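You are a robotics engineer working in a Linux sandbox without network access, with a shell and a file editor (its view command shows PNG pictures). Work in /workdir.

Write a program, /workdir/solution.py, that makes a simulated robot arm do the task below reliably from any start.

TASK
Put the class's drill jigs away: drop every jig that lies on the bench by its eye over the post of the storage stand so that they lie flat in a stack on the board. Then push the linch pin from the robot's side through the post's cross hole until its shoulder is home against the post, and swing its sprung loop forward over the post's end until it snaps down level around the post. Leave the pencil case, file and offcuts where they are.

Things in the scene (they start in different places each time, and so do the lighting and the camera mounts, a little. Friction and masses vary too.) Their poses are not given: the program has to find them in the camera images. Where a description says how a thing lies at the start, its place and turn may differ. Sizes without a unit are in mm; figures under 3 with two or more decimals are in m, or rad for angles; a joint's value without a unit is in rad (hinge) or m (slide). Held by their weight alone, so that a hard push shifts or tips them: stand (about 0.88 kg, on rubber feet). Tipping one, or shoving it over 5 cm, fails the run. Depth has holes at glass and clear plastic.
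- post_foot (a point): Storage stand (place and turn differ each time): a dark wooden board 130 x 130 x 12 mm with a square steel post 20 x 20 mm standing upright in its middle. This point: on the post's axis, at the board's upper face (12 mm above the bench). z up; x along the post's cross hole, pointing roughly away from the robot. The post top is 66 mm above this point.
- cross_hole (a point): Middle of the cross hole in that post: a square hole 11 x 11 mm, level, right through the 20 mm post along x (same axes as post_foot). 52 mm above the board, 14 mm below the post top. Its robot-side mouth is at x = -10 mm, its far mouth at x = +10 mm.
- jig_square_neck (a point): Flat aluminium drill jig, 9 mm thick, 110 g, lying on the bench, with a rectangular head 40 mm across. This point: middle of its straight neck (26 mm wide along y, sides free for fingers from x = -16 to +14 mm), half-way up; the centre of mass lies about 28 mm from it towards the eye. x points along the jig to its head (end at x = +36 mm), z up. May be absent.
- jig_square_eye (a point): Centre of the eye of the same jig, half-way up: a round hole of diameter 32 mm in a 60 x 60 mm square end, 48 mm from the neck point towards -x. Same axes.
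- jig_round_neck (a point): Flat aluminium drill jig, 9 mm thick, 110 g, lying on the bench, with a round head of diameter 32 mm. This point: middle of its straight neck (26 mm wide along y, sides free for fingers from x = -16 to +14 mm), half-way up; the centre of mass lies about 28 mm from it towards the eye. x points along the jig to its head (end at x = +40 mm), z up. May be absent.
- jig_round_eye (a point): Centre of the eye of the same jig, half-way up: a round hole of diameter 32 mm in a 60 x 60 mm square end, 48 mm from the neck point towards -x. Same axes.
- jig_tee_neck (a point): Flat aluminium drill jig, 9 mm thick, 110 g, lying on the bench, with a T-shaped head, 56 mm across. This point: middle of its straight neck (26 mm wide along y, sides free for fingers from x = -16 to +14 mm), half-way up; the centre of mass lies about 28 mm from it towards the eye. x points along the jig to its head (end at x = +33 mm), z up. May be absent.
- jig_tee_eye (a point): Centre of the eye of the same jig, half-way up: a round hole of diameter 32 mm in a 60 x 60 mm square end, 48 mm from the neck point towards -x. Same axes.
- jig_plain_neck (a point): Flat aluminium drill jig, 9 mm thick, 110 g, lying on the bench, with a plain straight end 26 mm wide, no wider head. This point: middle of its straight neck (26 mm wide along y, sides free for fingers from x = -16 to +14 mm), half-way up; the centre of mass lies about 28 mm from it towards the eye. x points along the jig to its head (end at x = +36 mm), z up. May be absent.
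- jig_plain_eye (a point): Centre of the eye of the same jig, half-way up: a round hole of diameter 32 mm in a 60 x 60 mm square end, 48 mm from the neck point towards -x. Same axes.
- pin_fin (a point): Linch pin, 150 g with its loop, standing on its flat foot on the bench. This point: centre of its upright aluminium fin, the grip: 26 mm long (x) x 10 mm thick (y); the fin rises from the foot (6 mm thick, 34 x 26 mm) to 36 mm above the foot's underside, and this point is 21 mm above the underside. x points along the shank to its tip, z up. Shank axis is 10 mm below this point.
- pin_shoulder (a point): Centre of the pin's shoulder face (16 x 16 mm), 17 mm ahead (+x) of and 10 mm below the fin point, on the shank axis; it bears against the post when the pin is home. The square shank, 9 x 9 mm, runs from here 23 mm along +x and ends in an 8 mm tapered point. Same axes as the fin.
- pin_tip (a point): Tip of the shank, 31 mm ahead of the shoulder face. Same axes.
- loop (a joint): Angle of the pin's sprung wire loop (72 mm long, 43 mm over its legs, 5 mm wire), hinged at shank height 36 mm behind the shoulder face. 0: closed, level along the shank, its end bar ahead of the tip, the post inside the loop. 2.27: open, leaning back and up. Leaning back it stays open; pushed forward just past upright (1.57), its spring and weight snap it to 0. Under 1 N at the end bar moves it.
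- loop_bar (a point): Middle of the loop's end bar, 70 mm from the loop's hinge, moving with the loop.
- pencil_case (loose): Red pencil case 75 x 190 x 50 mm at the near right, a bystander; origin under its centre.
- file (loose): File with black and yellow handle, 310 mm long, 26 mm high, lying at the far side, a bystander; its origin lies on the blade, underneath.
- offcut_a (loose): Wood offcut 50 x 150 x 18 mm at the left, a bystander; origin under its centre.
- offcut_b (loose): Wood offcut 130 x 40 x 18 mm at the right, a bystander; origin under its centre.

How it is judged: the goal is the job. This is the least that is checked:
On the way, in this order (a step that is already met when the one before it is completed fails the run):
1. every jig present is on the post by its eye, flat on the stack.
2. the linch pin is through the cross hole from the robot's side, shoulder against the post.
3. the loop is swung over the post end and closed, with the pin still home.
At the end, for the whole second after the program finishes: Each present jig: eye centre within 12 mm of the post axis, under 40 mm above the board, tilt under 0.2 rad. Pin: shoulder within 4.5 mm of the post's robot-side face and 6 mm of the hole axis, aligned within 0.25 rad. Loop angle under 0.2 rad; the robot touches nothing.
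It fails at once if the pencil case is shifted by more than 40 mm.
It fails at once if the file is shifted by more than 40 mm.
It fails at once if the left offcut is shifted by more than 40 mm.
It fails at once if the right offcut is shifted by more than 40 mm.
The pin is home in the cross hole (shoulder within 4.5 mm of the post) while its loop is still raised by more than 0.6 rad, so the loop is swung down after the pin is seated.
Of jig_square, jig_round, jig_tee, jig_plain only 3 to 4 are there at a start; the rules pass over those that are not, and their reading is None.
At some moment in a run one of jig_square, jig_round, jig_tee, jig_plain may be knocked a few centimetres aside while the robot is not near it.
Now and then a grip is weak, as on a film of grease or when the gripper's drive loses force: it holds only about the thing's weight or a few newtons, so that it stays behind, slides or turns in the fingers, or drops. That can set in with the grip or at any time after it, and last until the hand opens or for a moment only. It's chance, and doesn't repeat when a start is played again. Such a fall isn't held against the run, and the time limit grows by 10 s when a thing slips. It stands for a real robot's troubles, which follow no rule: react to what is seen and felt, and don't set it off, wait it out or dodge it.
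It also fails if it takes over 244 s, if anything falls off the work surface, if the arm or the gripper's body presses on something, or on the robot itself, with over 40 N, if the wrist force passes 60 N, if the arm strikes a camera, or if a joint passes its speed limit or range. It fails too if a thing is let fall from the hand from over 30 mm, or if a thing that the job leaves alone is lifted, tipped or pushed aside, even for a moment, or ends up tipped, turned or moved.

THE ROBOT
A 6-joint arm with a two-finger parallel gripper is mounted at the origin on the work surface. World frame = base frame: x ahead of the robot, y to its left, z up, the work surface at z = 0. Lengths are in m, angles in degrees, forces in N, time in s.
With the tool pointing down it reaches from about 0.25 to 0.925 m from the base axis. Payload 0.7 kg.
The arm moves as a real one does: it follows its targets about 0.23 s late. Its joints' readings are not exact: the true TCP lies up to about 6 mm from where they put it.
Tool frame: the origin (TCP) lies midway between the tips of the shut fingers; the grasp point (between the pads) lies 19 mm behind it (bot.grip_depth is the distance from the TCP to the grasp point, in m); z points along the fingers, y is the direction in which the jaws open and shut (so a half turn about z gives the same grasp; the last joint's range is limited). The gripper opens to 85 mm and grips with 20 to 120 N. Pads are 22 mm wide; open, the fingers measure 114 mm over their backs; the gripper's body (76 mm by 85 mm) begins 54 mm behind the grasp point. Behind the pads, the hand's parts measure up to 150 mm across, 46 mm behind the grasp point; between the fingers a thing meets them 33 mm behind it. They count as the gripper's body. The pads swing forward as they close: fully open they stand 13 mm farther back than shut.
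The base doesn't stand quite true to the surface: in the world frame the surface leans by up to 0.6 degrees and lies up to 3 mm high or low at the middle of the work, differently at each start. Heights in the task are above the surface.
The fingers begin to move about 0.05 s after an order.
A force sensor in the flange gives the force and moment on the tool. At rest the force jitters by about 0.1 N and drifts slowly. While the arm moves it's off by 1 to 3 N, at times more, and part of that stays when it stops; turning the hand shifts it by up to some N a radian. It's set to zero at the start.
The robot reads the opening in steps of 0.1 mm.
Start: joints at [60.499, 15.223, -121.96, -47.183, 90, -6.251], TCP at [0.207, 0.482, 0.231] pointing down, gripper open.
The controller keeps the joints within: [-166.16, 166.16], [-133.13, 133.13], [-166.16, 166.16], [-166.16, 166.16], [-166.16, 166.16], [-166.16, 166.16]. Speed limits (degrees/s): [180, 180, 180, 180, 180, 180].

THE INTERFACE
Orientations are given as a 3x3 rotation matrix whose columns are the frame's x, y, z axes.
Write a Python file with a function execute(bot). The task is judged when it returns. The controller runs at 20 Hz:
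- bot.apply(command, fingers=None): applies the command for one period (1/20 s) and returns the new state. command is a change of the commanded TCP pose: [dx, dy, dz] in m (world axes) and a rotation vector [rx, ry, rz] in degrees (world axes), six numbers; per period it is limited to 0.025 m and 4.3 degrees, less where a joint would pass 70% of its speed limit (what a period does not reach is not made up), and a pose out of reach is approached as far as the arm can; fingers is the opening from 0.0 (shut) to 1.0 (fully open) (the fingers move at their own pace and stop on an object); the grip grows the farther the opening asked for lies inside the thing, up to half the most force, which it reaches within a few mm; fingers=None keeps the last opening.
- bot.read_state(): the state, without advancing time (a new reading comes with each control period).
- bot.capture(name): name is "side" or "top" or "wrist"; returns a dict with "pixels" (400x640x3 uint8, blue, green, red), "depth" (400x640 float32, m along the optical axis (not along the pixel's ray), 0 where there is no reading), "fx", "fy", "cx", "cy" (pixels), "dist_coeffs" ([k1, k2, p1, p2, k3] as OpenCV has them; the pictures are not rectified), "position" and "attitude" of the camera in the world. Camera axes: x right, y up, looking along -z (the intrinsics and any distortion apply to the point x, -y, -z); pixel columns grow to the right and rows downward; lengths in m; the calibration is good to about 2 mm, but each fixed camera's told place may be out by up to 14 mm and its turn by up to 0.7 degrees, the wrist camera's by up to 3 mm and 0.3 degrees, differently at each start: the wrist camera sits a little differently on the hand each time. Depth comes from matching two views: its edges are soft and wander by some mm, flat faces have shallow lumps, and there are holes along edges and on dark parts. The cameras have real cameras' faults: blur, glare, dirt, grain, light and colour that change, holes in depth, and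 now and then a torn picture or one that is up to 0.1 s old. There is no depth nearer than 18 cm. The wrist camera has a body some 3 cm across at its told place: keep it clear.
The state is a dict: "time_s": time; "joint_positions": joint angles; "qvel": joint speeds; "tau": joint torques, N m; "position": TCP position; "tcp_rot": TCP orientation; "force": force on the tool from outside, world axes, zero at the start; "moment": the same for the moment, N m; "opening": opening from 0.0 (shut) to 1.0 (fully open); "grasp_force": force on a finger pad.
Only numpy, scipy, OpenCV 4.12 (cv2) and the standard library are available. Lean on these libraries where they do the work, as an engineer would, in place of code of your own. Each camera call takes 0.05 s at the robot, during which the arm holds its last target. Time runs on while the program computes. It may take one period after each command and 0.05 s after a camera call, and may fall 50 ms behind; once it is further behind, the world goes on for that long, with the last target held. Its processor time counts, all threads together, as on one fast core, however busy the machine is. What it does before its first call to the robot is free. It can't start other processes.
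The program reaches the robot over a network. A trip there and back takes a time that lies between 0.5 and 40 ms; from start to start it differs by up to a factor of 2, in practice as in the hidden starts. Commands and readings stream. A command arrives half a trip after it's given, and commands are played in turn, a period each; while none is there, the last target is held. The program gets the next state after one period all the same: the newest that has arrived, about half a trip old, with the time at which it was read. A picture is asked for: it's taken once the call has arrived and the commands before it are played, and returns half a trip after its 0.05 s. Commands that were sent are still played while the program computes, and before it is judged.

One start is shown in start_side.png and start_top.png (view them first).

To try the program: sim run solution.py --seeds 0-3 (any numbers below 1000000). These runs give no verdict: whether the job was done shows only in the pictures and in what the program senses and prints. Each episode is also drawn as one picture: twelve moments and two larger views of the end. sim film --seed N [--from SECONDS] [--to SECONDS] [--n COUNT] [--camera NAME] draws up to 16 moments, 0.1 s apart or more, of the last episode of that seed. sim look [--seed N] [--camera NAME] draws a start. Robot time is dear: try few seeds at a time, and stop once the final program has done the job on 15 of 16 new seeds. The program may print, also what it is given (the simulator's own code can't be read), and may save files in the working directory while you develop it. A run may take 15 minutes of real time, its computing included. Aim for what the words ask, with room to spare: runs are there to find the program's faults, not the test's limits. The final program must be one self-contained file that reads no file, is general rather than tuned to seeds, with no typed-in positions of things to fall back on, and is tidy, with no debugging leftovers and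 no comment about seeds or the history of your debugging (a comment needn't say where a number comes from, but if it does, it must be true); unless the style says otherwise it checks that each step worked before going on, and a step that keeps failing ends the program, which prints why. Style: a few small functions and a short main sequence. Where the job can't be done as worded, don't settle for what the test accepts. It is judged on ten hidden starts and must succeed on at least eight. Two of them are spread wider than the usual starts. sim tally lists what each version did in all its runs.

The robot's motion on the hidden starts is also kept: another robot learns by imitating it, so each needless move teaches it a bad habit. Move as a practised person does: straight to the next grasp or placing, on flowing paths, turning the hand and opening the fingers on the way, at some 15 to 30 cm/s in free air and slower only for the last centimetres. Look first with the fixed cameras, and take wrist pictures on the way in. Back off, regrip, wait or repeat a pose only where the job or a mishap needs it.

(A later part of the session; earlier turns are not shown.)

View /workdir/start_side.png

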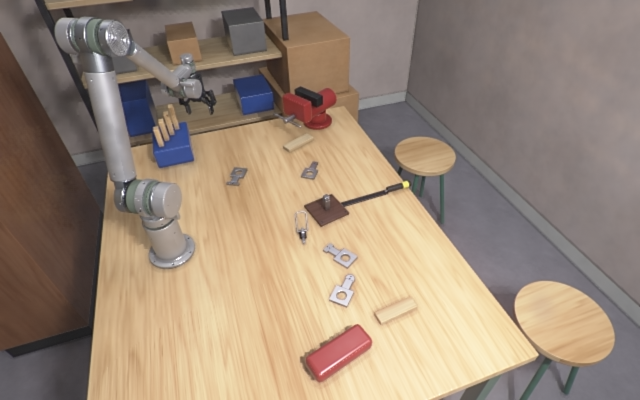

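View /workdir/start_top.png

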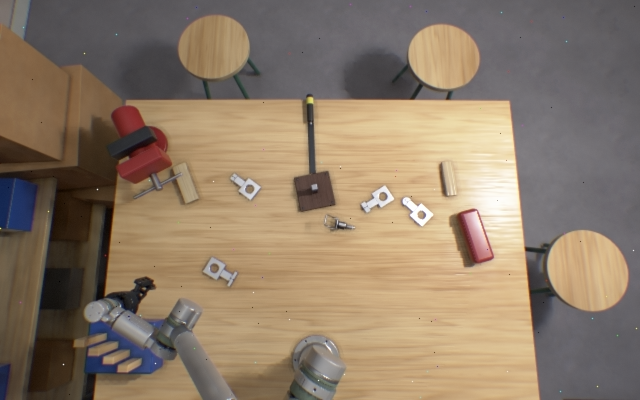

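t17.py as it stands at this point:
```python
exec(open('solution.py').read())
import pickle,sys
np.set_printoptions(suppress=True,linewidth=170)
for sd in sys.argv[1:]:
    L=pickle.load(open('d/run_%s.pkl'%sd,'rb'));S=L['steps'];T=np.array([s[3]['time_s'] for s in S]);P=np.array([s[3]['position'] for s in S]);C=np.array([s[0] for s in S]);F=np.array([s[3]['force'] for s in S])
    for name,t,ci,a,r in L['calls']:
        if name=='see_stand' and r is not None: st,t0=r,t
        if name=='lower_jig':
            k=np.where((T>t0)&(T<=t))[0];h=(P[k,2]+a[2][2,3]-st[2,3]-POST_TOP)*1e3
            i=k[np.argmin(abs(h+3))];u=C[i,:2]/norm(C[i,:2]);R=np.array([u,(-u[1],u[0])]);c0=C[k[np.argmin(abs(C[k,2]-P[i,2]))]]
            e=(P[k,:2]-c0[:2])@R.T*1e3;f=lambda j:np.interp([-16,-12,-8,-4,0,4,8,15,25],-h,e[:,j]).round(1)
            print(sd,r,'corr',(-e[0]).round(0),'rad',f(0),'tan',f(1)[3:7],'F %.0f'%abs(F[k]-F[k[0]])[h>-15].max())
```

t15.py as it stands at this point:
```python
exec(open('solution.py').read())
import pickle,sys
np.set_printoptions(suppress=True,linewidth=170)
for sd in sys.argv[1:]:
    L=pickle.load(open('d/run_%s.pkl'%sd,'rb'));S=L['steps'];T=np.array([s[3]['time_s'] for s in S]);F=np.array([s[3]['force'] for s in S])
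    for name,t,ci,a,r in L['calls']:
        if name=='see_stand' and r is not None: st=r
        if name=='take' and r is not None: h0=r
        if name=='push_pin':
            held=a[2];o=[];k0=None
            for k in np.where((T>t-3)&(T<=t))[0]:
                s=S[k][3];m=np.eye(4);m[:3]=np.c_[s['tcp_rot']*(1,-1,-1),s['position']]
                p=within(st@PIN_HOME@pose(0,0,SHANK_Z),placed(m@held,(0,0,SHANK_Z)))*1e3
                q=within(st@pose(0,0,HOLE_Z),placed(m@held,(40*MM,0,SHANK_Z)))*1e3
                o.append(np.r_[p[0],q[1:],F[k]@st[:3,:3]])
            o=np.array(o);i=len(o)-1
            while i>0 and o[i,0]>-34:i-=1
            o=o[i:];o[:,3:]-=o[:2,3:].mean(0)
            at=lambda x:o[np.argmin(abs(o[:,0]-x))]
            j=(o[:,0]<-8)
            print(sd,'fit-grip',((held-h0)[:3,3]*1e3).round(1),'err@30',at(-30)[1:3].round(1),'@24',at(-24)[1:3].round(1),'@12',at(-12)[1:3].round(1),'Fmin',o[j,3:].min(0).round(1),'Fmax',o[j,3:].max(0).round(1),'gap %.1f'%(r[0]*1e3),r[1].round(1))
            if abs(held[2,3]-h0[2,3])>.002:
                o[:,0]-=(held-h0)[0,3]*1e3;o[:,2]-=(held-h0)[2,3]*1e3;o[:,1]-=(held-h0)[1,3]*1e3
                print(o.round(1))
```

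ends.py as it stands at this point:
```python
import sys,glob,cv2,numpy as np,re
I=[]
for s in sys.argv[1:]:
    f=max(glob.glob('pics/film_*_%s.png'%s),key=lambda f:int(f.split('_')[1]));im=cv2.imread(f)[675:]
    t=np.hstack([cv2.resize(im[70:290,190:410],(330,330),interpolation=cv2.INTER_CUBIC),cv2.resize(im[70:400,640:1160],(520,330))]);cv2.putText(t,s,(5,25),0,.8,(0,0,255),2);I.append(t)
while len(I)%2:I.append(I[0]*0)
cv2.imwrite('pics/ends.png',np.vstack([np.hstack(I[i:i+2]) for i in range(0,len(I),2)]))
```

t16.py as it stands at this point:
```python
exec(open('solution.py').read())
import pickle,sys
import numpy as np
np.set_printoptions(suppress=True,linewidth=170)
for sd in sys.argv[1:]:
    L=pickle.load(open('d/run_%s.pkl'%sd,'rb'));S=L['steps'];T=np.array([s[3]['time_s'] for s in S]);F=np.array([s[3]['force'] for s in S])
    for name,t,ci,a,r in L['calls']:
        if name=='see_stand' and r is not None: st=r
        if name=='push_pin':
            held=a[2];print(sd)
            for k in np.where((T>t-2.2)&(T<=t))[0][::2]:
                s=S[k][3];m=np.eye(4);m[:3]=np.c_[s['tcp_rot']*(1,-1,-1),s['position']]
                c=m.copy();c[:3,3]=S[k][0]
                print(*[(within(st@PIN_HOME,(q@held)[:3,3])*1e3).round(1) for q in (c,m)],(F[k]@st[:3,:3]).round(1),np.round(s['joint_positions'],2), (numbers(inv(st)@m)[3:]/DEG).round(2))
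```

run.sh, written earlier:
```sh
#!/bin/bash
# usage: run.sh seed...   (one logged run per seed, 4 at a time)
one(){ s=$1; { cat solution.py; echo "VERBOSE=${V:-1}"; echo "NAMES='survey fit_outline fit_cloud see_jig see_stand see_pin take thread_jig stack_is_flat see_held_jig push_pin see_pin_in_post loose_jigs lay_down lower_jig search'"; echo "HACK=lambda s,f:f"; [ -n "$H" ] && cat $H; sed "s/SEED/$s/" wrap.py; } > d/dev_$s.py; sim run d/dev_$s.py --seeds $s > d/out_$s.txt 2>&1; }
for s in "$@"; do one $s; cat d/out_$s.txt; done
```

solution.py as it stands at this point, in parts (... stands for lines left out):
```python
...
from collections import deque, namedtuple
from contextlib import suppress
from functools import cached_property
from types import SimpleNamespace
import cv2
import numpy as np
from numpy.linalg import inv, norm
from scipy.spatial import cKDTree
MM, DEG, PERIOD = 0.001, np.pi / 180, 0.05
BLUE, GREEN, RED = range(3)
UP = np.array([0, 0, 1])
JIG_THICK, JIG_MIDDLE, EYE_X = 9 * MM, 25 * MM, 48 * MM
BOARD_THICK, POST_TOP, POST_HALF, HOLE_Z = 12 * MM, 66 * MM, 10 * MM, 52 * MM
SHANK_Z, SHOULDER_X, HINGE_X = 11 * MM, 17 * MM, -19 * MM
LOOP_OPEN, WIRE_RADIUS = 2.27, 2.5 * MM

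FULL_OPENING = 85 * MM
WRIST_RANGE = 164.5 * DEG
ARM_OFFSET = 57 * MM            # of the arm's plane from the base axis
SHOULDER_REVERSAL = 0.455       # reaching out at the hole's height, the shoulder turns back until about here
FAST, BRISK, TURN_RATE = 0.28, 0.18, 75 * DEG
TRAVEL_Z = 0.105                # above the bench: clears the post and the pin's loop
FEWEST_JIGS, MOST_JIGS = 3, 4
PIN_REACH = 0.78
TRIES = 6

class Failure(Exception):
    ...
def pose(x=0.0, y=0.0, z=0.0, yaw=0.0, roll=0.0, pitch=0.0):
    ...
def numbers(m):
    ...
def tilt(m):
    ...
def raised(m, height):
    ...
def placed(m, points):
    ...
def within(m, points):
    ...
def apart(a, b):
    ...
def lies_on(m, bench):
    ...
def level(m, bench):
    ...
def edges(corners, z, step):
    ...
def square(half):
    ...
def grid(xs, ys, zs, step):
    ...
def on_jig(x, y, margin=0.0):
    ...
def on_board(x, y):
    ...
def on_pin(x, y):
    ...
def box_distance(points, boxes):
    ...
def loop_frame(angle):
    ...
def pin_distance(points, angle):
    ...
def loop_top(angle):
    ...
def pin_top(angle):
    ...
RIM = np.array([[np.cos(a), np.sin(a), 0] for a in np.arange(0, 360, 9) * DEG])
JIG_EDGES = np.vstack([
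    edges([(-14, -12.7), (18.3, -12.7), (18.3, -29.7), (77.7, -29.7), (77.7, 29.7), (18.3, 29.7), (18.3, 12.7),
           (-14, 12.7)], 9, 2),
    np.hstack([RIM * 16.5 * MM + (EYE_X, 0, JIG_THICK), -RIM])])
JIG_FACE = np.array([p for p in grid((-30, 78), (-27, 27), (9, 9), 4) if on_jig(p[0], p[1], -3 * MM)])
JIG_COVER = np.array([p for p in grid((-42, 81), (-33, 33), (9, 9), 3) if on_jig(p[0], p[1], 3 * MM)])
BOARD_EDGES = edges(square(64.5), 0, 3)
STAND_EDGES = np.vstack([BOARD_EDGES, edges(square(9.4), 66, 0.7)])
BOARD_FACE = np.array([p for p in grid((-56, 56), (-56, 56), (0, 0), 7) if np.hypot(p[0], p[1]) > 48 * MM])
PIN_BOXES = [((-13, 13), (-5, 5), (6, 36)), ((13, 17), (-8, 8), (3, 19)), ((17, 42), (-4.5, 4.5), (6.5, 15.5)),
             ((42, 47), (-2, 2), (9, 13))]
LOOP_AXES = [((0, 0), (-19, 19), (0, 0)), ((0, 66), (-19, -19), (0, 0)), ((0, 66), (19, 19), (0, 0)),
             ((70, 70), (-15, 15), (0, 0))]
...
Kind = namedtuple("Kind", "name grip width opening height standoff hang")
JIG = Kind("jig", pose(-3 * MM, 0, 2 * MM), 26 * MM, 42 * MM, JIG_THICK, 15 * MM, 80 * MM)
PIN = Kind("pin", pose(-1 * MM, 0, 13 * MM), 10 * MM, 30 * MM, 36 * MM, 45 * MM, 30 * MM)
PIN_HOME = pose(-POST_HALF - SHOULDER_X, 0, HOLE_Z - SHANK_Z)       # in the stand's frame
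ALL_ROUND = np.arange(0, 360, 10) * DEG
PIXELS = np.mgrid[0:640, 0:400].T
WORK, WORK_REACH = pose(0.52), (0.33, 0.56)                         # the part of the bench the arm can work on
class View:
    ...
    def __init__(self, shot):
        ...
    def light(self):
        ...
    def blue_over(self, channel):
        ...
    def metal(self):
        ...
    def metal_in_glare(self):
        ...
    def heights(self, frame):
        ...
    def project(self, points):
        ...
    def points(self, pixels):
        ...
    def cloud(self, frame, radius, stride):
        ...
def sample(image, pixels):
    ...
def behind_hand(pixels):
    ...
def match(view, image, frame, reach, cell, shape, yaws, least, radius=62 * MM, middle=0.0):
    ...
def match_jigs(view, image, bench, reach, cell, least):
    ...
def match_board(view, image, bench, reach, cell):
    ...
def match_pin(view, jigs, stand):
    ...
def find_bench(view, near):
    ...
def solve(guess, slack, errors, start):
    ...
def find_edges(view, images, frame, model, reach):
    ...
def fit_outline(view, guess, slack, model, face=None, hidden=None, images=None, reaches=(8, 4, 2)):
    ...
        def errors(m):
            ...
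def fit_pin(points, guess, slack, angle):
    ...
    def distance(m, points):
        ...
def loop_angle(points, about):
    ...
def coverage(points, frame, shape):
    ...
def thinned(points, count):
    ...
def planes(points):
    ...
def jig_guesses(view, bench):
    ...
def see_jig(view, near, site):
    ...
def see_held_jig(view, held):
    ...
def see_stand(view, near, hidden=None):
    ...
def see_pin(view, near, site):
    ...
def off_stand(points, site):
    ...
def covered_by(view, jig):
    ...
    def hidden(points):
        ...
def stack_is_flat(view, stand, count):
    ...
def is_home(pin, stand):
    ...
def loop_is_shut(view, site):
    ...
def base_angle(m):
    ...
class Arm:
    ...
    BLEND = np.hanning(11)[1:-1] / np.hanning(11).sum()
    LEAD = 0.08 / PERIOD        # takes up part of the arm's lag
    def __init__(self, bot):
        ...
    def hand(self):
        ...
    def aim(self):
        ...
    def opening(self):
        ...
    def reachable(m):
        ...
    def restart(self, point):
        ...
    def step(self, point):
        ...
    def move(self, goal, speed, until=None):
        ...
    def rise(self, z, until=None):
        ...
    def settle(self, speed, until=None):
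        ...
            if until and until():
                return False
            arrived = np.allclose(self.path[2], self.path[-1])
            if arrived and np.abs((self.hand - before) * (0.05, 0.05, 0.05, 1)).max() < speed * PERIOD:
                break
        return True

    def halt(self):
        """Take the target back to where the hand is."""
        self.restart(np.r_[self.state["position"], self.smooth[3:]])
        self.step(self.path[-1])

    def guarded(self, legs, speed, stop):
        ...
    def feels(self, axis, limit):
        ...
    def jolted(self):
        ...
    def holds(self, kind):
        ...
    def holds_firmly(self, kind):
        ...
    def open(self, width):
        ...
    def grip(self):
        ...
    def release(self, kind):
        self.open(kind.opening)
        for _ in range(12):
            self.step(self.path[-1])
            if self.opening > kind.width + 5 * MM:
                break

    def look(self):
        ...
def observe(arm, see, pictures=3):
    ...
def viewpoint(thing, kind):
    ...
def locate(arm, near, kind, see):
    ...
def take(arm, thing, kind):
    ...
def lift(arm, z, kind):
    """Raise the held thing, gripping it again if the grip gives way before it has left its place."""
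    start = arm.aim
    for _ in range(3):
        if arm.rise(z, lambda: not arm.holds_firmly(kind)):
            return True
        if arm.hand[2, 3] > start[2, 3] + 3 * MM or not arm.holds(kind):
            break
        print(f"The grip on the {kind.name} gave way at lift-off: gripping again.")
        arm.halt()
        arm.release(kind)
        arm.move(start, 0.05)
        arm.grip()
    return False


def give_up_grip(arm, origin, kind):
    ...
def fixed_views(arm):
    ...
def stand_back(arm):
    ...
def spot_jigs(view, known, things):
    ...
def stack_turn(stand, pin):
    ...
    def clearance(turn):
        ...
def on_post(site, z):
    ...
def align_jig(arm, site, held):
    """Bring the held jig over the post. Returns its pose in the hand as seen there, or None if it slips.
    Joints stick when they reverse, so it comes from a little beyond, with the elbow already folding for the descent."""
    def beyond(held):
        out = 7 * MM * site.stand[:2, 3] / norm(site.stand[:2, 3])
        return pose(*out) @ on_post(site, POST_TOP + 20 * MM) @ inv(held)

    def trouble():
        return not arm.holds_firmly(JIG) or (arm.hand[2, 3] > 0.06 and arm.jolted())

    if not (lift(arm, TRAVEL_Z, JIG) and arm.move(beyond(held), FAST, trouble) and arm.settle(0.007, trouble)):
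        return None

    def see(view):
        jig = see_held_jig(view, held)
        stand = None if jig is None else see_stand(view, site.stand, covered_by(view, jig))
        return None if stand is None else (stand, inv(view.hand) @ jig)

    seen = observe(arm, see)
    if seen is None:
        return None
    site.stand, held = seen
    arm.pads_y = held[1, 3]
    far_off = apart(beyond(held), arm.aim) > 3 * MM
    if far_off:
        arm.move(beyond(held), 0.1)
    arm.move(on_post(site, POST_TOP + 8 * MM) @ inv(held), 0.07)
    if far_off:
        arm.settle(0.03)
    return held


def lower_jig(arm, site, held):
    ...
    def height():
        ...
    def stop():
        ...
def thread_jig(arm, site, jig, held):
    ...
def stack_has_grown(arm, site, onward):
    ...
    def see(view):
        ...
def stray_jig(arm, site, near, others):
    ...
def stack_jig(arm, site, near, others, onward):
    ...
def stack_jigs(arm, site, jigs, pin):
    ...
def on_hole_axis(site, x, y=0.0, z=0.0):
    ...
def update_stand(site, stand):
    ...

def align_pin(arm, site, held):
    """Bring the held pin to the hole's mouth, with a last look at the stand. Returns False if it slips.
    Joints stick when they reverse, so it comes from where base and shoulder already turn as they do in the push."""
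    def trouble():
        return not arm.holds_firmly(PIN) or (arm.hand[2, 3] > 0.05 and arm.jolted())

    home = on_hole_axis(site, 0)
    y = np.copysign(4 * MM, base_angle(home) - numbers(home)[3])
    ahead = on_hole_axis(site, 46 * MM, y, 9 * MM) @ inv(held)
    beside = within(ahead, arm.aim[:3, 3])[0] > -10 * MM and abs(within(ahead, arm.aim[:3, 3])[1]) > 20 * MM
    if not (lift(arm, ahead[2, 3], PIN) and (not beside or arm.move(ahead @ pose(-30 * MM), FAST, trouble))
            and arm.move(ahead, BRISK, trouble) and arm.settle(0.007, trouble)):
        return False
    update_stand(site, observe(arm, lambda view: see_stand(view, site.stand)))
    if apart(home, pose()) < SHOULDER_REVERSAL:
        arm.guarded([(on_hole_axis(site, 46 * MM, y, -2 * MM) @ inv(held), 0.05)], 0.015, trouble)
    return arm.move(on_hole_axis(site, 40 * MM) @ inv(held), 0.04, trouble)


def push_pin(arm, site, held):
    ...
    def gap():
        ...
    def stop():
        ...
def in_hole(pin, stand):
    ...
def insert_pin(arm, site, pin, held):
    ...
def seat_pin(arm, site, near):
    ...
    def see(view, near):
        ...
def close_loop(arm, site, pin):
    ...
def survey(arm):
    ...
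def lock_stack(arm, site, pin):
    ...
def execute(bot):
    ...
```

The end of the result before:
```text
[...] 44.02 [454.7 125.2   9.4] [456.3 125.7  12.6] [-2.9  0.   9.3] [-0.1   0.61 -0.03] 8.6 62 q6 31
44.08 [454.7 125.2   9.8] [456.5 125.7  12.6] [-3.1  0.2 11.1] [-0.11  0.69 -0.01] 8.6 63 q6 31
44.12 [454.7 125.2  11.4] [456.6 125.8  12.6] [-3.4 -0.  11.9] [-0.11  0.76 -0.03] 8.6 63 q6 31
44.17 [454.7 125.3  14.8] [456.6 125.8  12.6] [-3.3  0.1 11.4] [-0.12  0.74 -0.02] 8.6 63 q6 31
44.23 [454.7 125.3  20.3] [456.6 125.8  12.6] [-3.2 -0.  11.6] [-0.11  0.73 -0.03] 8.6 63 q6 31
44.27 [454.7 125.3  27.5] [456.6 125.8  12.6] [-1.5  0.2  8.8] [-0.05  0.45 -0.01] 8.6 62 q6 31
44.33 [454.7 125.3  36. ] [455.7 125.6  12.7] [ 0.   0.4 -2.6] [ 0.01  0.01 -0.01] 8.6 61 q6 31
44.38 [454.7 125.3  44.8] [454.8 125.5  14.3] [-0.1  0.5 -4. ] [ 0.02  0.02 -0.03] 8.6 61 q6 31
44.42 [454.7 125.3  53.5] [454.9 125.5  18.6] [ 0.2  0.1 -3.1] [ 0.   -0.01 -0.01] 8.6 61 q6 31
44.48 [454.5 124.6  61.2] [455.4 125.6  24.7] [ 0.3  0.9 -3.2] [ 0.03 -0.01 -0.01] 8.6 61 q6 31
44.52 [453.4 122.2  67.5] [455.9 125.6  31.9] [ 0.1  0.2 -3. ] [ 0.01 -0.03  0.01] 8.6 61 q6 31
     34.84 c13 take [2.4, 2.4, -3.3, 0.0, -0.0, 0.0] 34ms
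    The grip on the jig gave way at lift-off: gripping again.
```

```bash
cd /workdir && python3 - <<'E'
exec(open('ed.py').read())
rep('''        for _ in range(12):
            self.step(self.path[-1])
            if self.opening > kind.width + 5 * MM:
                break
''','''        self.hold(lambda: self.opening > kind.width + 5 * MM)
''')
rep('''    def halt(self):''','''    def hold(self, until):
        """Keep the target until until() comes true, for a second at most."""
        for _ in range(round(1 / PERIOD)):
            self.step(self.path[-1])
            if until():
                break

    def halt(self):''')
rep('''    start = arm.aim
''','''    start, height = arm.aim, arm.hand[2, 3]
''')
rep('''        arm.move(start, 0.05)
''','''        arm.move(start, 0.05)
        arm.hold(lambda: arm.hand[2, 3] < height + 0.4 * MM)
''')
rep('''        out = 7 * MM * site.stand[:2, 3] / norm(site.stand[:2, 3])
        return pose(*out) @ on_post(site, POST_TOP + 20 * MM) @ inv(held)
''','''        over = on_post(site, POST_TOP + 20 * MM) @ inv(held)
        return pose(7 * MM * np.cos(base_angle(over)), 7 * MM * np.sin(base_angle(over))) @ over
''')
save()
E
V=0 ./run.sh 110 204 205 | grep -v "c[0-9]* "; python3 t17.py 110 204 205;  python3 t15.py 110 204 205| grep fit-grip
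```

```text
seed 110: ran (41.4 s, 0.42 s of it while the program computed)
  peaks (forces smoothed over 0.04 s; joint_speed as a share of its limit): {'wrist_N': 8.3, 'joint_speed': 0.56}
  printed:
    Done: 3 jigs stacked, pin home, loop shut.
seed 110 drawn, picture: /workdir/pics/film_70_110.png
1 run
seed 204: ran (52.03 s, 0.68 s of it while the program computed)
  peaks (forces smoothed over 0.04 s; joint_speed as a share of its limit): {'wrist_N': 8.42, 'joint_speed': 0.56}
  printed:
    The grip on the jig gave way at lift-off: gripping again.
    Done: 4 jigs stacked, pin home, loop shut.
seed 204 drawn, picture: /workdir/pics/film_71_204.png
1 run
seed 205: ran (52.0 s, 0.35 s of it while the program computed)
  peaks (forces smoothed over 0.04 s; joint_speed as a share of its limit): {'wrist_N': 7.57, 'joint_speed': 0.47}
  printed:
    Done: 4 jigs stacked, pin home, loop shut.
seed 205 drawn, picture: /workdir/pics/film_72_205.png
1 run
110 True corr [16. -2.] rad [2.3 2.6 1.  0.7 0.5 0.5 0.5 0.5 0.4] tan [0.2 0.2 0.2 0.2] F 1
110 True corr [-8.  1.] rad [6.6 4.4 2.4 1.3 0.9 0.8 0.8 0.7 0.6] tan [1.8 2.  1.9 1.5] F 1
110 True corr [-6. -0.] rad [5.8 4.1 2.4 1.3 0.9 0.9 0.9 0.8 0.6] tan [1.7 1.8 1.8 1.7] F 1
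204 True corr [-16.   5.] rad [ 5.7  2.6  0.6  0.4  0.3  0.3  0.3  0.2 -0. ] tan [0.2 0.3 0.3 0.3] F 1
204 True corr [-6.  1.] rad [5.7 3.4 1.8 0.9 0.6 0.5 0.5 0.3 0. ] tan [-1.  -0.4 -0.1  0. ] F 1
204 True corr [-7.  1.] rad [6.3 3.9 2.  1.1 0.7 0.6 0.6 0.4 0. ] tan [0.4 0.3 0.3 0.3] F 1
204 True corr [-8.  0.] rad [ 4.5  2.6  1.3  0.6  0.4  0.4  0.4  0.3 -0.2] tan [0.6 0.4 0.4 0.3] F 1
205 True corr [-4. -8.] rad [4.3 3.4 0.9 0.6 0.4 0.3 0.4 0.3 0.1] tan [0.3 0.3 0.3 0.3] F 2
205 True corr [-8.  2.] rad [6.2 3.7 1.9 0.9 0.6 0.6 0.5 0.4 0.1] tan [-1.3 -0.6 -0.2 -0. ] F 1
205 True corr [-9. -0.] rad [6.3 3.7 1.8 0.9 0.6 0.5 0.5 0.4 0.1] tan [0.4 0.3 0.3 0.3] F 1
205 True corr [-7.  1.] rad [ 3.4  1.9  1.   0.5  0.4  0.4  0.4  0.3 -0.1] tan [0.3 0.3 0.3 0.3] F 1
110 fit-grip [0. 0. 0.] err@30 [0.5 0.9] @24 [0.3 0.6] @12 [0.3 0.6] Fmin [-0.3 -0.7 -0.6] Fmax [0.6 0.2 0.3] gap 0.4 [-0.6  5. ]
204 fit-grip [0. 0. 0.] err@30 [-0.1  0.9] @24 [0.1 0.7] @12 [0.2 0.6] Fmin [-0.8 -0.2 -0.5] Fmax [0.1 0.7 0.4] gap 0.4 [-1.9  2.2]
205 fit-grip [0. 0. 0.] err@30 [0.  0.9] @24 [0.2 0.6] @12 [0.2 0.6] Fmin [-0.5 -0.4 -0.4] Fmax [0.3 0.5 0.5] gap 0.5 [0.4 1.5]
```

```bash
cd /workdir && python3 - <<'E'
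import pickle,numpy as np
np.set_printoptions(suppress=True,linewidth=170)
L=pickle.load(open('d/run_110.pkl','rb'))
t=[c[1] for c in L['calls'] if c[0]=='see_held_jig'][1]
for p,c,f,s in L['steps']:
    if t-.6<s['time_s']<t+1.2: print('%.2f'%s['time_s'],(p*1e3).round(1),(s['position']*1e3).round(1),np.round(s['joint_positions'],2))
E
```

```text
15.62 [549.7  60.7  99. ] [547.4  15.8 101. ] [  -4.42   33.65 -125.54  -69.17   90.2     5.33]
15.68 [549.8  61.8  99. ] [547.8  28.  101.5] [  -3.14   33.65 -125.45  -69.17   90.19    7.76]
15.72 [549.7  60.8  99. ] [548.6  38.4 102.2] [  -2.03   33.66 -125.28  -69.16   90.18    9.81]
15.78 [549.6  59.1  99.1] [549.1  46.6 102.5] [  -1.17   33.69 -125.12  -69.08   90.17   11.4 ]
15.82 [549.6  57.9  99.1] [549.3  52.4 102.5] [  -0.56   33.73 -125.01  -69.01   90.16   12.52]
15.88 [549.5  57.5  99.1] [549.3  55.7 102.4] [  -0.2    33.77 -124.94  -68.98   90.14   13.25]
15.93 [549.5  57.5  99.1] [549.4  57.2 102.1] [  -0.03   33.82 -124.89  -68.95   90.11   13.66]
15.97 [549.5  57.5  99.1] [549.5  57.7 101.7] [   0.02   33.88 -124.85  -68.94   90.08   13.89]
16.02 [549.5  57.5  99.1] [549.5  57.6 101.2] [   0.02   33.94 -124.83  -68.94   90.07   14.  ]
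16.07 [549.5  57.5  99.1] [549.6  57.6 100.8] [   0.02   33.99 -124.81  -68.93   90.05   14.07]
16.12 [549.5  57.5  99.1] [549.6  57.6 100.5] [   0.02   34.03 -124.8   -68.93   90.05   14.11]
16.23 [549.5  57.5  99. ] [549.6  57.5 100. ] [   0.02   34.09 -124.78  -68.93   90.03   14.15]
16.28 [549.1  57.5  98.5] [549.6  57.5  99.9] [   0.02   34.11 -124.77  -68.93   90.03   14.16]
16.33 [548.5  57.5  97.5] [549.6  57.5  99.8] [   0.02   34.12 -124.77  -68.93   90.03   14.16]
16.38 [547.4  57.5  95.8] [549.6  57.5  99.6] [   0.02   34.14 -124.76  -68.93   90.03   14.16]
16.43 [546.   57.5  93.7] [549.5  57.5  99.4] [   0.02   34.16 -124.77  -68.93   90.03   14.16]
16.48 [544.4  57.5  91.1] [549.4  57.5  98.9] [   0.02   34.21 -124.77  -68.93   90.03   14.16]
16.53 [543.   57.5  88.5] [549.2  57.5  98.1] [   0.02   34.29 -124.77  -68.93   90.03   14.16]
16.58 [542.   57.5  86.1] [548.8  57.7  97. ] [   0.02   34.41 -124.76  -68.93   90.1    14.06]
16.63 [541.5  57.5  83.9] [548.4  58.1  95.5] [   0.02   34.57 -124.76  -68.93   90.2    13.94]
16.68 [541.3  57.5  81.9] [547.5  58.5  93.5] [   0.02   34.75 -124.81  -68.93   90.3    13.81]
16.73 [541.5  57.5  79.9] [545.8  58.8  90.9] [   0.02   34.97 -124.94  -68.97   90.39   13.7 ]
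16.78 [541.6  57.5  78. ] [544.4  59.1  88.5] [   0.02   35.2  -125.09  -69.15   90.46   13.62]
16.83 [541.8  57.5  75.9] [543.5  59.3  86.1] [   0.02   35.46 -125.21  -69.41   90.51   13.55]
16.88 [541.8  57.5  73.4] [542.8  59.4  83.9] [   0.02   35.73 -125.31  -69.7    90.55   13.51]
16.93 [541.8  57.5  70.3] [542.5  59.5  81.8] [   0.02   36.02 -125.39  -70.02   90.57   13.49]
16.98 [541.8  57.5  66.5] [542.3  59.6  79.7] [   0.02   36.32 -125.45  -70.38   90.58   13.48]
17.03 [541.8  57.5  62.1] [542.2  59.6  77.4] [   0.02   36.65 -125.51  -70.77   90.58   13.47]
17.08 [541.8  57.5  57.3] [542.2  59.4  74.7] [   0.01   37.03 -125.57  -71.23   90.59   13.46]
17.13 [541.8  57.5  52.4] [542.3  59.1  71.7] [  -0.03   37.47 -125.63  -71.74   90.59   13.46]
17.18 [541.8  57.5  47.5] [542.3  58.8  68.2] [  -0.06   38.   -125.69  -72.33   90.6    13.46]
17.23 [541.8  57.5  42.9] [542.3  58.6  64.1] [  -0.09   38.59 -125.75  -72.97   90.6    13.46]
17.28 [541.8  57.6  38.3] [542.2  58.3  59.7] [  -0.11   39.23 -125.81  -73.65   90.6    13.46]
17.33 [541.8  57.6  33.8] [542.1  58.2  55.1] [  -0.13   39.9  -125.86  -74.36   90.6    13.46]
```

```bash
cd /workdir && python3 - <<'E'
exec(open('ed.py').read())
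rep('''    site.stand, held = seen
    arm.pads_y''','''    site.stand, held = seen
    held = pose(*numbers(held) * (1, 1, 1, 1, 0, 1))        # flat pads allow no roll
    arm.pads_y''')
save()
E
V=0 ./run.sh 110 206 207 | grep -v "c[0-9]* "; python3 t17.py 110 206 207;  python3 t15.py 110 206 207| grep fit-grip; python3 ends.py 200 203 204 205 206 207
```

View /workdir/pics/ends.png

```text
seed 110: ran (42.8 s, 0.57 s of it while the program computed)
  peaks (forces smoothed over 0.04 s; joint_speed as a share of its limit): {'wrist_N': 7.91, 'joint_speed': 0.56}
  printed:
    The grip on the jig gave way at lift-off: gripping again.
    Done: 3 jigs stacked, pin home, loop shut.
seed 110 drawn, picture: /workdir/pics/film_73_110.png
1 run
seed 206: ran (50.66 s, 0.35 s of it while the program computed)
  peaks (forces smoothed over 0.04 s; joint_speed as a share of its limit): {'wrist_N': 8.5, 'joint_speed': 0.45}
  printed:
    The pin caught at the hole.
    Done: 3 jigs stacked, pin home, loop shut.
seed 206 drawn, picture: /workdir/pics/film_74_206.png
1 run
seed 207: ran (40.33 s, 0.39 s of it while the program computed)
  peaks (forces smoothed over 0.04 s; joint_speed as a share of its limit): {'wrist_N': 5.6, 'joint_speed': 0.52}
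  printed:
    Done: 3 jigs stacked, pin home, loop shut.
seed 207 drawn, picture: /workdir/pics/film_75_207.png
1 run
110 True corr [16. -2.] rad [2.3 2.5 1.  0.7 0.5 0.5 0.5 0.5 0.4] tan [0.2 0.2 0.2 0.2] F 1
110 True corr [-8.  1.] rad [6.7 5.  2.5 1.1 0.8 0.8 0.7 0.7 0.5] tan [1.3 1.4 1.4 1.5] F 1
110 True corr [-6.  1.] rad [5.8 3.7 2.  1.1 0.8 0.8 0.8 0.7 0.5] tan [0.5 0.6 0.7 0.7] F 1
206 True corr [-1. -6.] rad [3.2 3.6 0.9 0.6 0.5 0.5 0.5 0.5 0.4] tan [0.2 0.2 0.2 0.2] F 1
206 True corr [-8.  0.] rad [4.2 2.3 0.7 0.1 0.8 1.1 0.9 0.7 0.5] tan [0.4 0.2 0.2 0.2] F 1
206 True corr [-6.  1.] rad [5.1 4.4 2.6 1.4 1.  0.8 0.8 0.7 0.5] tan [0.2 0.2 0.2 0.2] F 1
207 True corr [13. -1.] rad [ 3.4  3.5  1.1  0.7  0.5  0.4  0.4  0.3 -0.1] tan [0.2 0.3 0.2 0.2] F 1
207 True corr [-5. -0.] rad [ 3.3  2.   1.1  0.6  0.5  0.4  0.4  0.2 -0.1] tan [0.3 0.3 0.3 0.3] F 1
207 True corr [-9.  0.] rad [ 6.4  3.8  1.9  1.   0.7  0.6  0.5  0.3 -0.1] tan [0.6 0.6 0.5 0.5] F 1
110 fit-grip [0. 0. 0.] err@30 [0.4 0.9] @24 [0.3 0.6] @12 [0.3 0.6] Fmin [-0.5 -0.4 -1. ] Fmax [0.3 0.5 0.2] gap 0.3 [-0.   0.8]
206 fit-grip [0. 0. 0.] err@30 [0.1 0.3] @24 [ 0.3 -0.5] @12 [ 0.5 -1.4] Fmin [-8.9 -0.2 -0.6] Fmax [0.3 0.7 5. ] gap 20.0 [0.6 3.4]
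206 fit-grip [ 0.  -0.3 -1.4] err@30 [0.2 0.4] @24 [ 0.4 -0.3] @12 [ 0.4 -0.6] Fmin [-0.8 -0.1 -0.9] Fmax [0.1 0.5 0.1] gap -2.1 [-4.5  2.6]
207 fit-grip [0. 0. 0.] err@30 [0.  0.9] @24 [0.2 0.6] @12 [0.1 0.6] Fmin [-0.4 -0.8 -0.5] Fmax [0.2 0.5 0.3] gap -1.0 [-3.4  2.9]
```

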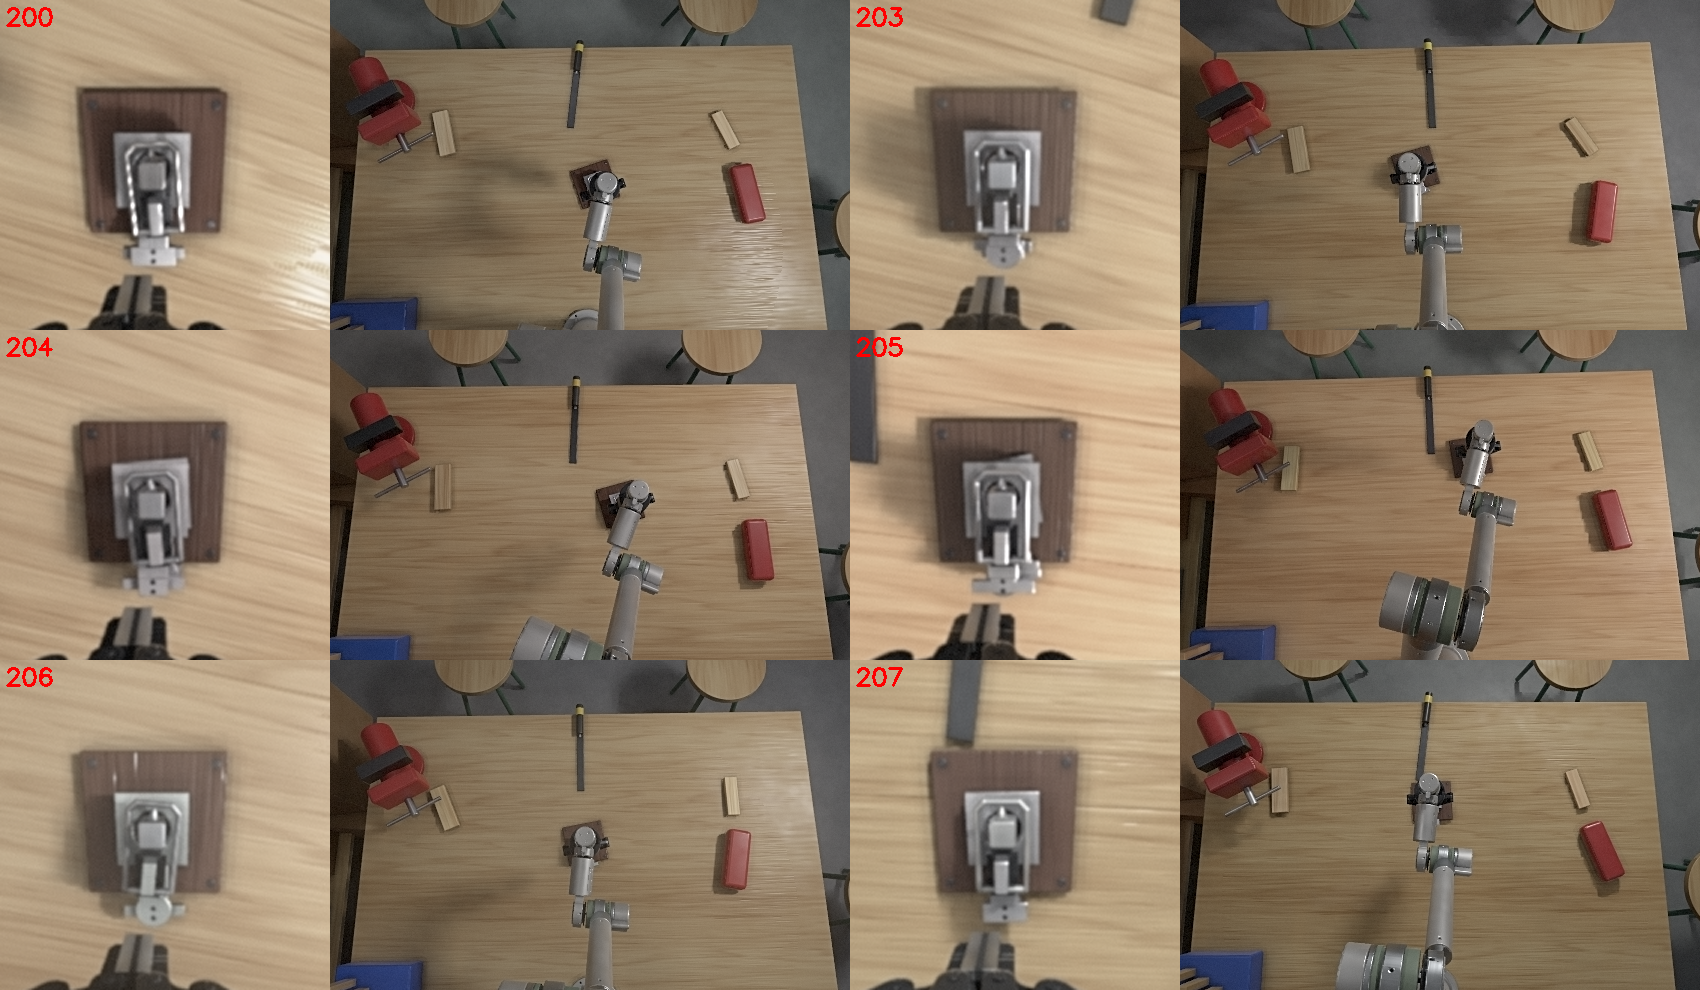

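```bash
cd /workdir && grep -E "see_stand|push_pin|take" d/out_206.txt | tail -9; python3 t16.py 206 | awk 'NR<24 || NR>25'; python3 t16.py 200 | tail -22
```

```text
     23.20 c9 take [3.8, 1.9, -3.2, 0.0, -0.0, 0.0] 33ms
     27.66 c10 see_stand [485.1, 20.5, 4.2, 11.4, -0.1, 0.3] 46ms
     34.94 c13 take [0.9, 1.8, -13.7, 0.0, -0.0, 0.0] 40ms
     38.75 c14 see_stand [484.9, 20.3, 4.0, 11.5, -0.1, 0.3] 54ms
     40.40 c14 push_pin (0.02, .) 29ms
     42.11 c15 see_stand [486.9, 21.0, 4.0, 11.4, -0.1, 0.3] 62ms
     44.86 c15 push_pin (-0.00, .) 54ms
     46.22 c16 see_stand [486.5, 20.7, 4.3, 11.5, -0.1, 0.3] 61ms
     49.31 c17 see_stand [486.6, 20.5, 4.6, 11.4, -0.1, 0.3] 39ms
206
[-47.4  -3.6   9.2] [-67.2  -8.7  10.8] [ 0.3  0.4 -0.9] [  -9.59   36.26 -152.03  -98.24   89.95  -17.09] [-3.97 -0.03 -0.25]
[-43.4  -3.8   9.2] [-61.7  -6.5   8.9] [ 0.6  0.4 -0.9] [  -9.01   36.26 -150.95  -96.79   89.95  -18.93] [-1.54  0.1   0.09]
[-44.9  -3.8   9.2] [-52.8  -5.5   8.4] [ 0.8  0.5 -0.7] [  -8.44   36.18 -149.51  -95.28   89.95  -19.28] [-0.62  0.09  0.07]
[-45.8  -3.8   9.2] [-47.7  -4.8   8.9] [ 1.1  0.5 -0.8] [  -8.07   36.04 -148.73  -94.47   89.93  -19.29] [-0.25  0.03 -0.02]
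[-45.8  -3.8   9.2] [-46.4  -4.1   9.2] [ 0.9  0.5 -1.2] [  -7.92   35.95 -148.54  -94.2    89.91  -19.29] [-0.1   0.01 -0.03]
[-45.8  -3.8   9.1] [-46.   -3.7   9.4] [ 0.6  0.8 -1.2] [  -7.84   35.9  -148.49  -94.12   89.9   -19.29] [-0.02 -0.01 -0.04]
[-45.1  -3.4   8.2] [-45.8  -3.6   9.5] [ 0.8  0.6 -1.7] [  -7.82   35.89 -148.48  -94.11   89.89  -19.29] [ 0.   -0.02 -0.05]
[-43.6  -2.4   5.7] [-45.5  -3.5   9.6] [ 0.7  0.8 -1.6] [  -7.79   35.89 -148.45  -94.11   89.89  -19.29] [ 0.04 -0.03 -0.08]
[-41.4  -1.    2.4] [-44.7  -3.1   9.7] [ 0.7  0.6 -0.5] [  -7.7    35.9  -148.37  -94.11   89.89  -19.19] [ 0.02 -0.05 -0.14]
[-39.3  -0.1   0.1] [-42.9  -2.4   8.4] [ 0.5  0.7 -0.8] [  -7.52   36.28 -148.21  -94.46   89.89  -19.  ] [ 0.01 -0.09 -0.25]
[-37.3   0.2  -0.5] [-41.3  -1.3   5.1] [ 1.3  0.8 -0.8] [  -7.31   36.97 -147.99  -94.84   89.89  -18.79] [ 0.02 -0.07 -0.18]
[-35.2   0.1  -0.2] [-39.7  -0.3   2.2] [ 0.9  0.3 -1.2] [  -7.11   37.52 -147.72  -95.01   89.89  -18.6 ] [ 0.02 -0.03 -0.07]
[-33.  -0.   0.] [-37.4  -0.    1.2] [ 0.7  0.5 -0.8] [  -6.97   37.77 -147.41  -95.01   89.89  -18.46] [ 0.02 -0.05 -0.13]
[-30.9  -0.    0. ] [-34.7  -0.1   1.3] [ 0.4  0.6 -1.1] [  -6.87   37.81 -147.06  -94.86   89.89  -18.35] [ 0.01 -0.1  -0.28]
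[-28.8  -0.    0. ] [-33.   -0.    0.8] [ 0.7  0.7 -1.3] [  -6.78   37.81 -146.72  -94.41   89.89  -18.26] [ 0.01 -0.07 -0.18]
[-26.7  -0.    0. ] [-31.2   0.1   0.4] [ 0.7  0.6 -0.9] [  -6.69   37.81 -146.37  -93.98   89.89  -18.16] [ 0.   -0.04 -0.1 ]
[-24.7  -0.   -0. ] [-29.3   0.1   0.1] [ 0.6  0.6 -1.3] [  -6.61   37.81 -146.02  -93.58   89.89  -18.08] [-0.   -0.03 -0.05]
[-22.6  -0.   -0. ] [-27.4   0.2  -0.1] [ 0.6  0.3 -1. ] [  -6.52   37.81 -145.67  -93.18   89.89  -17.99] [ 0.   -0.01 -0.01]
[-20.4  -0.   -0. ] [-25.4   0.2  -0.3] [ 0.2  0.6 -1.7] [  -6.43   37.81 -145.32  -92.8    89.89  -17.9 ] [ 0.   -0.    0.03]
[-17.8   0.   -0. ] [-23.4   0.3  -0.5] [ 0.3  0.8 -1.1] [  -6.35   37.81 -144.97  -92.42   89.89  -17.82] [0.   0.01 0.05]
[-14.4   0.   -0. ] [-21.3   0.3  -0.7] [ 0.3  1.  -1. ] [  -6.26   37.81 -144.6   -92.02   89.89  -17.72] [-0.    0.01  0.08]
[-20.3   0.3  -0.9] [-20.    0.5  -1.3] [-8.2  0.3  3.9] [  -6.17   37.8  -144.26  -91.48   89.87  -17.61] [-0.02  0.05  0.27]
[-35.1   0.1  -0.2] [-40.1  -1.4   1.9] [ 0.5  0.3 -1.4] [  -7.11   37.25 -147.4   -94.4    89.91  -18.37] [-0.11 -0.01 -0.06]
[-33.  -0.   0.] [-37.3  -0.6   1.2] [ 0.8  0.3 -1.6] [  -6.89   37.45 -147.06  -94.4    89.91  -18.2 ] [-0.05 -0.05 -0.19]
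[-30.9  -0.    0. ] [-34.8  -0.3   1.2] [ 1.2  0.2 -1.2] [  -6.74   37.48 -146.71  -94.15   89.93  -18.09] [-0.02 -0.06 -0.26]
[-28.8  -0.    0. ] [-33.1   0.    0.8] [ 0.6  0.2 -0.8] [  -6.63   37.48 -146.36  -93.71   89.92  -17.99] [-0.01 -0.03 -0.17]
[-26.7  -0.    0. ] [-31.2   0.2   0.5] [ 0.4  0.5 -0.9] [  -6.53   37.48 -146.02  -93.29   89.93  -17.9 ] [-0.   -0.01 -0.11]
[-24.7   0.    0. ] [-29.3   0.3   0.2] [-0.1  0.8 -1.4] [  -6.44   37.48 -145.67  -92.9    89.93  -17.81] [ 0.    0.   -0.07]
[-22.6   0.    0. ] [-27.3   0.3  -0. ] [ 0.4  0.7 -1.4] [  -6.35   37.48 -145.32  -92.51   89.92  -17.73] [ 0.    0.01 -0.03]
[-20.4   0.    0. ] [-25.3   0.4  -0.2] [ 0.7  0.5 -1.3] [  -6.27   37.48 -144.97  -92.13   89.92  -17.64] [ 0.    0.02 -0.  ]
[-17.8   0.    0. ] [-23.3   0.4  -0.3] [ 0.6  0.3 -1.1] [  -6.18   37.48 -144.62  -91.76   89.93  -17.56] [0.   0.03 0.02]
[-14.4   0.    0. ] [-21.1   0.4  -0.4] [ 0.6  0.2 -1.3] [  -6.1    37.48 -144.25  -91.37   89.92  -17.46] [-0.    0.03  0.04]
[-10.5   0.    0. ] [-18.5   0.4  -0.5] [ 0.   0.6 -1.3] [  -5.99   37.48 -143.81  -90.91   89.93  -17.36] [-0.    0.04  0.05]
[-6.7  0.   0. ] [-15.3   0.4  -0.6] [-0.1  0.5 -1.9] [  -5.87   37.48 -143.27  -90.37   89.93  -17.24] [-0.    0.04  0.06]
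[-3.8  0.   0. ] [-11.7   0.4  -0.6] [ 0.6  0.8 -1.6] [  -5.73   37.48 -142.67  -89.78   89.92  -17.1 ] [-0.    0.04  0.05]
[-2.1  0.   0. ] [-8.   0.3 -0.2] [ 0.9  0.2 -1.6] [  -5.6    37.44 -142.09  -89.21   89.92  -16.97] [ 0.    0.02 -0.  ]
[-1.1 -0.   0. ] [-4.9  0.2  0.2] [ 0.7 -0.5 -1.2] [  -5.5    37.4  -141.62  -88.76   89.92  -16.87] [-0.   -0.   -0.05]
[-0.1 -0.   0. ] [-2.9  0.2  0.4] [ 0.5 -0.3 -1.4] [  -5.43   37.39 -141.29  -88.44   89.92  -16.79] [-0.01 -0.01 -0.07]
[ 1. -0.  0.] [-1.5  0.1  0.5] [ 0.  -0.3 -1.3] [  -5.38   37.39 -141.07  -88.21   89.92  -16.74] [-0.01 -0.01 -0.07]
[ 2.2 -0.   0. ] [-0.3  0.1  0.5] [ 0.5 -0.6 -1.6] [  -5.34   37.39 -140.87  -88.01   89.91  -16.7 ] [-0.02 -0.01 -0.07]
[ 3. -0.  0.] [0.8 0.1 0.5] [ 0.3 -1.1 -1.3] [  -5.3    37.39 -140.68  -87.82   89.91  -16.65] [-0.02 -0.02 -0.07]
[ 3.2 -0.   0. ] [1.9 0.1 0.6] [-0.  -1.5 -1.9] [  -5.26   37.39 -140.5   -87.65   89.91  -16.62] [-0.02 -0.02 -0.07]
[ 3.1 -0.  -0. ] [2.1 0.1 0.4] [-3.6 -2.5  0.5] [  -5.25   37.39 -140.42  -87.5    89.9   -16.59] [-0.03 -0.01 -0.01]
[-45.   -3.3  -1.7] [-45.7  -3.8  -1.4] [-0.4  0.4 -1.6] [ -16.91   37.32 -150.72  -97.86   90.14  -36.34] [-0.01  0.   -0.08]
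[-42.6  -1.8  -0.9] [-45.7  -3.8  -1.4] [-0.5  0.4 -1.6] [ -16.91   37.32 -150.71  -97.86   90.14  -36.34] [-0.01 -0.   -0.08]
[-39.5  -0.2  -0.1] [-44.9  -4.5  -1.2] [-0.7  0.1 -1.3] [ -16.91   37.32 -150.6   -97.85   90.14  -36.23] [-0.12 -0.06 -0.16]
[-37.1   0.3   0.2] [-43.9  -3.6  -2. ] [-0.6 -0.  -2. ] [ -16.72   37.31 -150.37  -97.38   90.14  -35.9 ] [-0.27  0.07  0.03]
[-35.1   0.1   0.1] [-41.4  -1.8  -1.6] [-0.1  0.1 -2.1] [ -16.31   37.12 -150.08  -96.84   90.14  -35.55] [-0.21  0.1   0.07]
[-33.1   0.    0. ] [-38.5  -0.8  -0.6] [-0.2  0.5 -1.8] [ -15.94   36.89 -149.76  -96.38   90.14  -35.28] [-0.11  0.05  0.01]
[-31.   0.   0.] [-35.9  -0.2  -0. ] [ 0.1  0.  -1.9] [ -15.67   36.73 -149.44  -95.96   90.14  -35.07] [-0.05  0.02 -0.04]
[-28.9   0.    0. ] [-33.6   0.    0.2] [-0.2 -0.1 -1.7] [ -15.46   36.64 -149.12  -95.57   90.14  -34.88] [-0.02  0.   -0.06]
[-26.8  -0.    0. ] [-31.4   0.1   0.4] [-0.4 -0.2 -1.6] [ -15.27   36.57 -148.8   -95.2    90.14  -34.71] [-0.   -0.   -0.07]
[-24.6  -0.    0. ] [-29.2   0.2   0.4] [-0.5  0.  -2.1] [ -15.09   36.52 -148.48  -94.83   90.14  -34.54] [ 0.   -0.01 -0.07]
[-22.5  -0.    0. ] [-27.1   0.2   0.5] [-0.2  0.2 -1.9] [ -14.92   36.48 -148.16  -94.47   90.14  -34.37] [ 0.   -0.01 -0.08]
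[-20.4  -0.    0. ] [-25.    0.2   0.5] [-0.4  0.9 -1.3] [ -14.76   36.44 -147.84  -94.12   90.14  -34.21] [ 0.   -0.01 -0.08]
[-17.8  -0.    0. ] [-22.9   0.2   0.5] [-0.6 -0.2 -1.6] [ -14.6    36.41 -147.52  -93.76   90.14  -34.04] [ 0.   -0.01 -0.08]
[-14.4  -0.    0. ] [-20.7   0.2   0.5] [-0.7 -0.  -1.4] [ -14.43   36.38 -147.18  -93.39   90.14  -33.87] [-0.   -0.01 -0.07]
[-10.5  -0.    0. ] [-18.1   0.2   0.5] [-0.2  0.3 -1.6] [ -14.23   36.35 -146.78  -92.95   90.14  -33.67] [-0.   -0.01 -0.07]
[-6.7 -0.   0. ] [-14.8   0.2   0.5] [-0.1 -0.  -2.1] [ -13.98   36.32 -146.28  -92.43   90.14  -33.42] [-0.   -0.01 -0.07]
[-3.7 -0.   0. ] [-11.2   0.2   0.5] [ 0.  -0.1 -1.7] [ -13.72   36.3  -145.73  -91.86   90.14  -33.16] [-0.   -0.01 -0.07]
[-2.1 -0.  -0. ] [-7.7  0.2  0.5] [-0.3  0.1 -1.9] [ -13.46   36.27 -145.2   -91.31   90.14  -32.91] [ 0.01 -0.02 -0.08]
[-1.1 -0.  -0. ] [-4.8  0.2  0.5] [ 0.4  0.3 -2. ] [ -13.25   36.26 -144.76  -90.87   90.14  -32.71] [ 0.01 -0.02 -0.08]
[-0.1 -0.  -0. ] [-2.8  0.2  0.5] [-0.4  0.1 -1.8] [ -13.11   36.26 -144.46  -90.57   90.14  -32.56] [ 0.01 -0.02 -0.08]
[ 1. -0. -0.] [-1.5  0.2  0.5] [-0.8 -0.  -2.1] [ -13.02   36.26 -144.25  -90.35   90.14  -32.46] [ 0.   -0.02 -0.07]
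[ 2.1 -0.  -0. ] [-1.1  0.3  0.2] [-5.  -0.4 -1.2] [ -12.95   36.25 -144.12  -90.1    90.07  -32.37] [-0.03 -0.01  0.06]
```

```bash
cd /workdir && python3 - <<'E'
exec(open('ed.py').read())
rep('SHOULDER_REVERSAL = 0.455','SHOULDER_REVERSAL = 0.447')
rep('''    home = on_hole_axis(site, 0)
    y = np.copysign(4 * MM, base_angle(home) - numbers(home)[3])
''','''    mouth = on_hole_axis(site, 24 * MM)
    y = np.copysign(4 * MM, base_angle(mouth) - numbers(mouth)[3])
''')
rep('apart(home, pose()) < SH','apart(mouth, pose()) < SH')
save()
E
cp solution.py d/val_a.py; sim run solution.py --seeds 300-303
```

```text
seed 300: ran (51.08 s, 0.19 s of it while the program computed)
  peaks (forces smoothed over 0.04 s; joint_speed as a share of its limit): {'wrist_N': 13.17, 'joint_speed': 0.53}
  printed:
    Done: 4 jigs stacked, pin home, loop shut.
seed 301: ran (49.27 s, 0.14 s of it while the program computed)
  peaks (forces smoothed over 0.04 s; joint_speed as a share of its limit): {'wrist_N': 10.0, 'joint_speed': 0.56}
  printed:
    The grip on the jig gave way at lift-off: gripping again.
    Done: 4 jigs stacked, pin home, loop shut.
seed 302: ran (41.37 s, 0.17 s of it while the program computed)
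  peaks (forces smoothed over 0.04 s; joint_speed as a share of its limit): {'wrist_N': 8.1, 'joint_speed': 0.41}
  printed:
    Done: 3 jigs stacked, pin home, loop shut.
seed 303: ran (51.48 s, 0.12 s of it while the program computed)
  peaks (forces smoothed over 0.04 s; joint_speed as a share of its limit): {'wrist_N': 6.97, 'joint_speed': 0.49}
  printed:
    The jig is badly held: laying it down.
    Done: 4 jigs stacked, pin home, loop shut.
seed 300 drawn, picture: /workdir/pics/film_79_300.png
seed 301 drawn, picture: /workdir/pics/film_79_301.png
seed 302 drawn, picture: /workdir/pics/film_79_302.png
seed 303 drawn, picture: /workdir/pics/film_79_303.png
4 run
```

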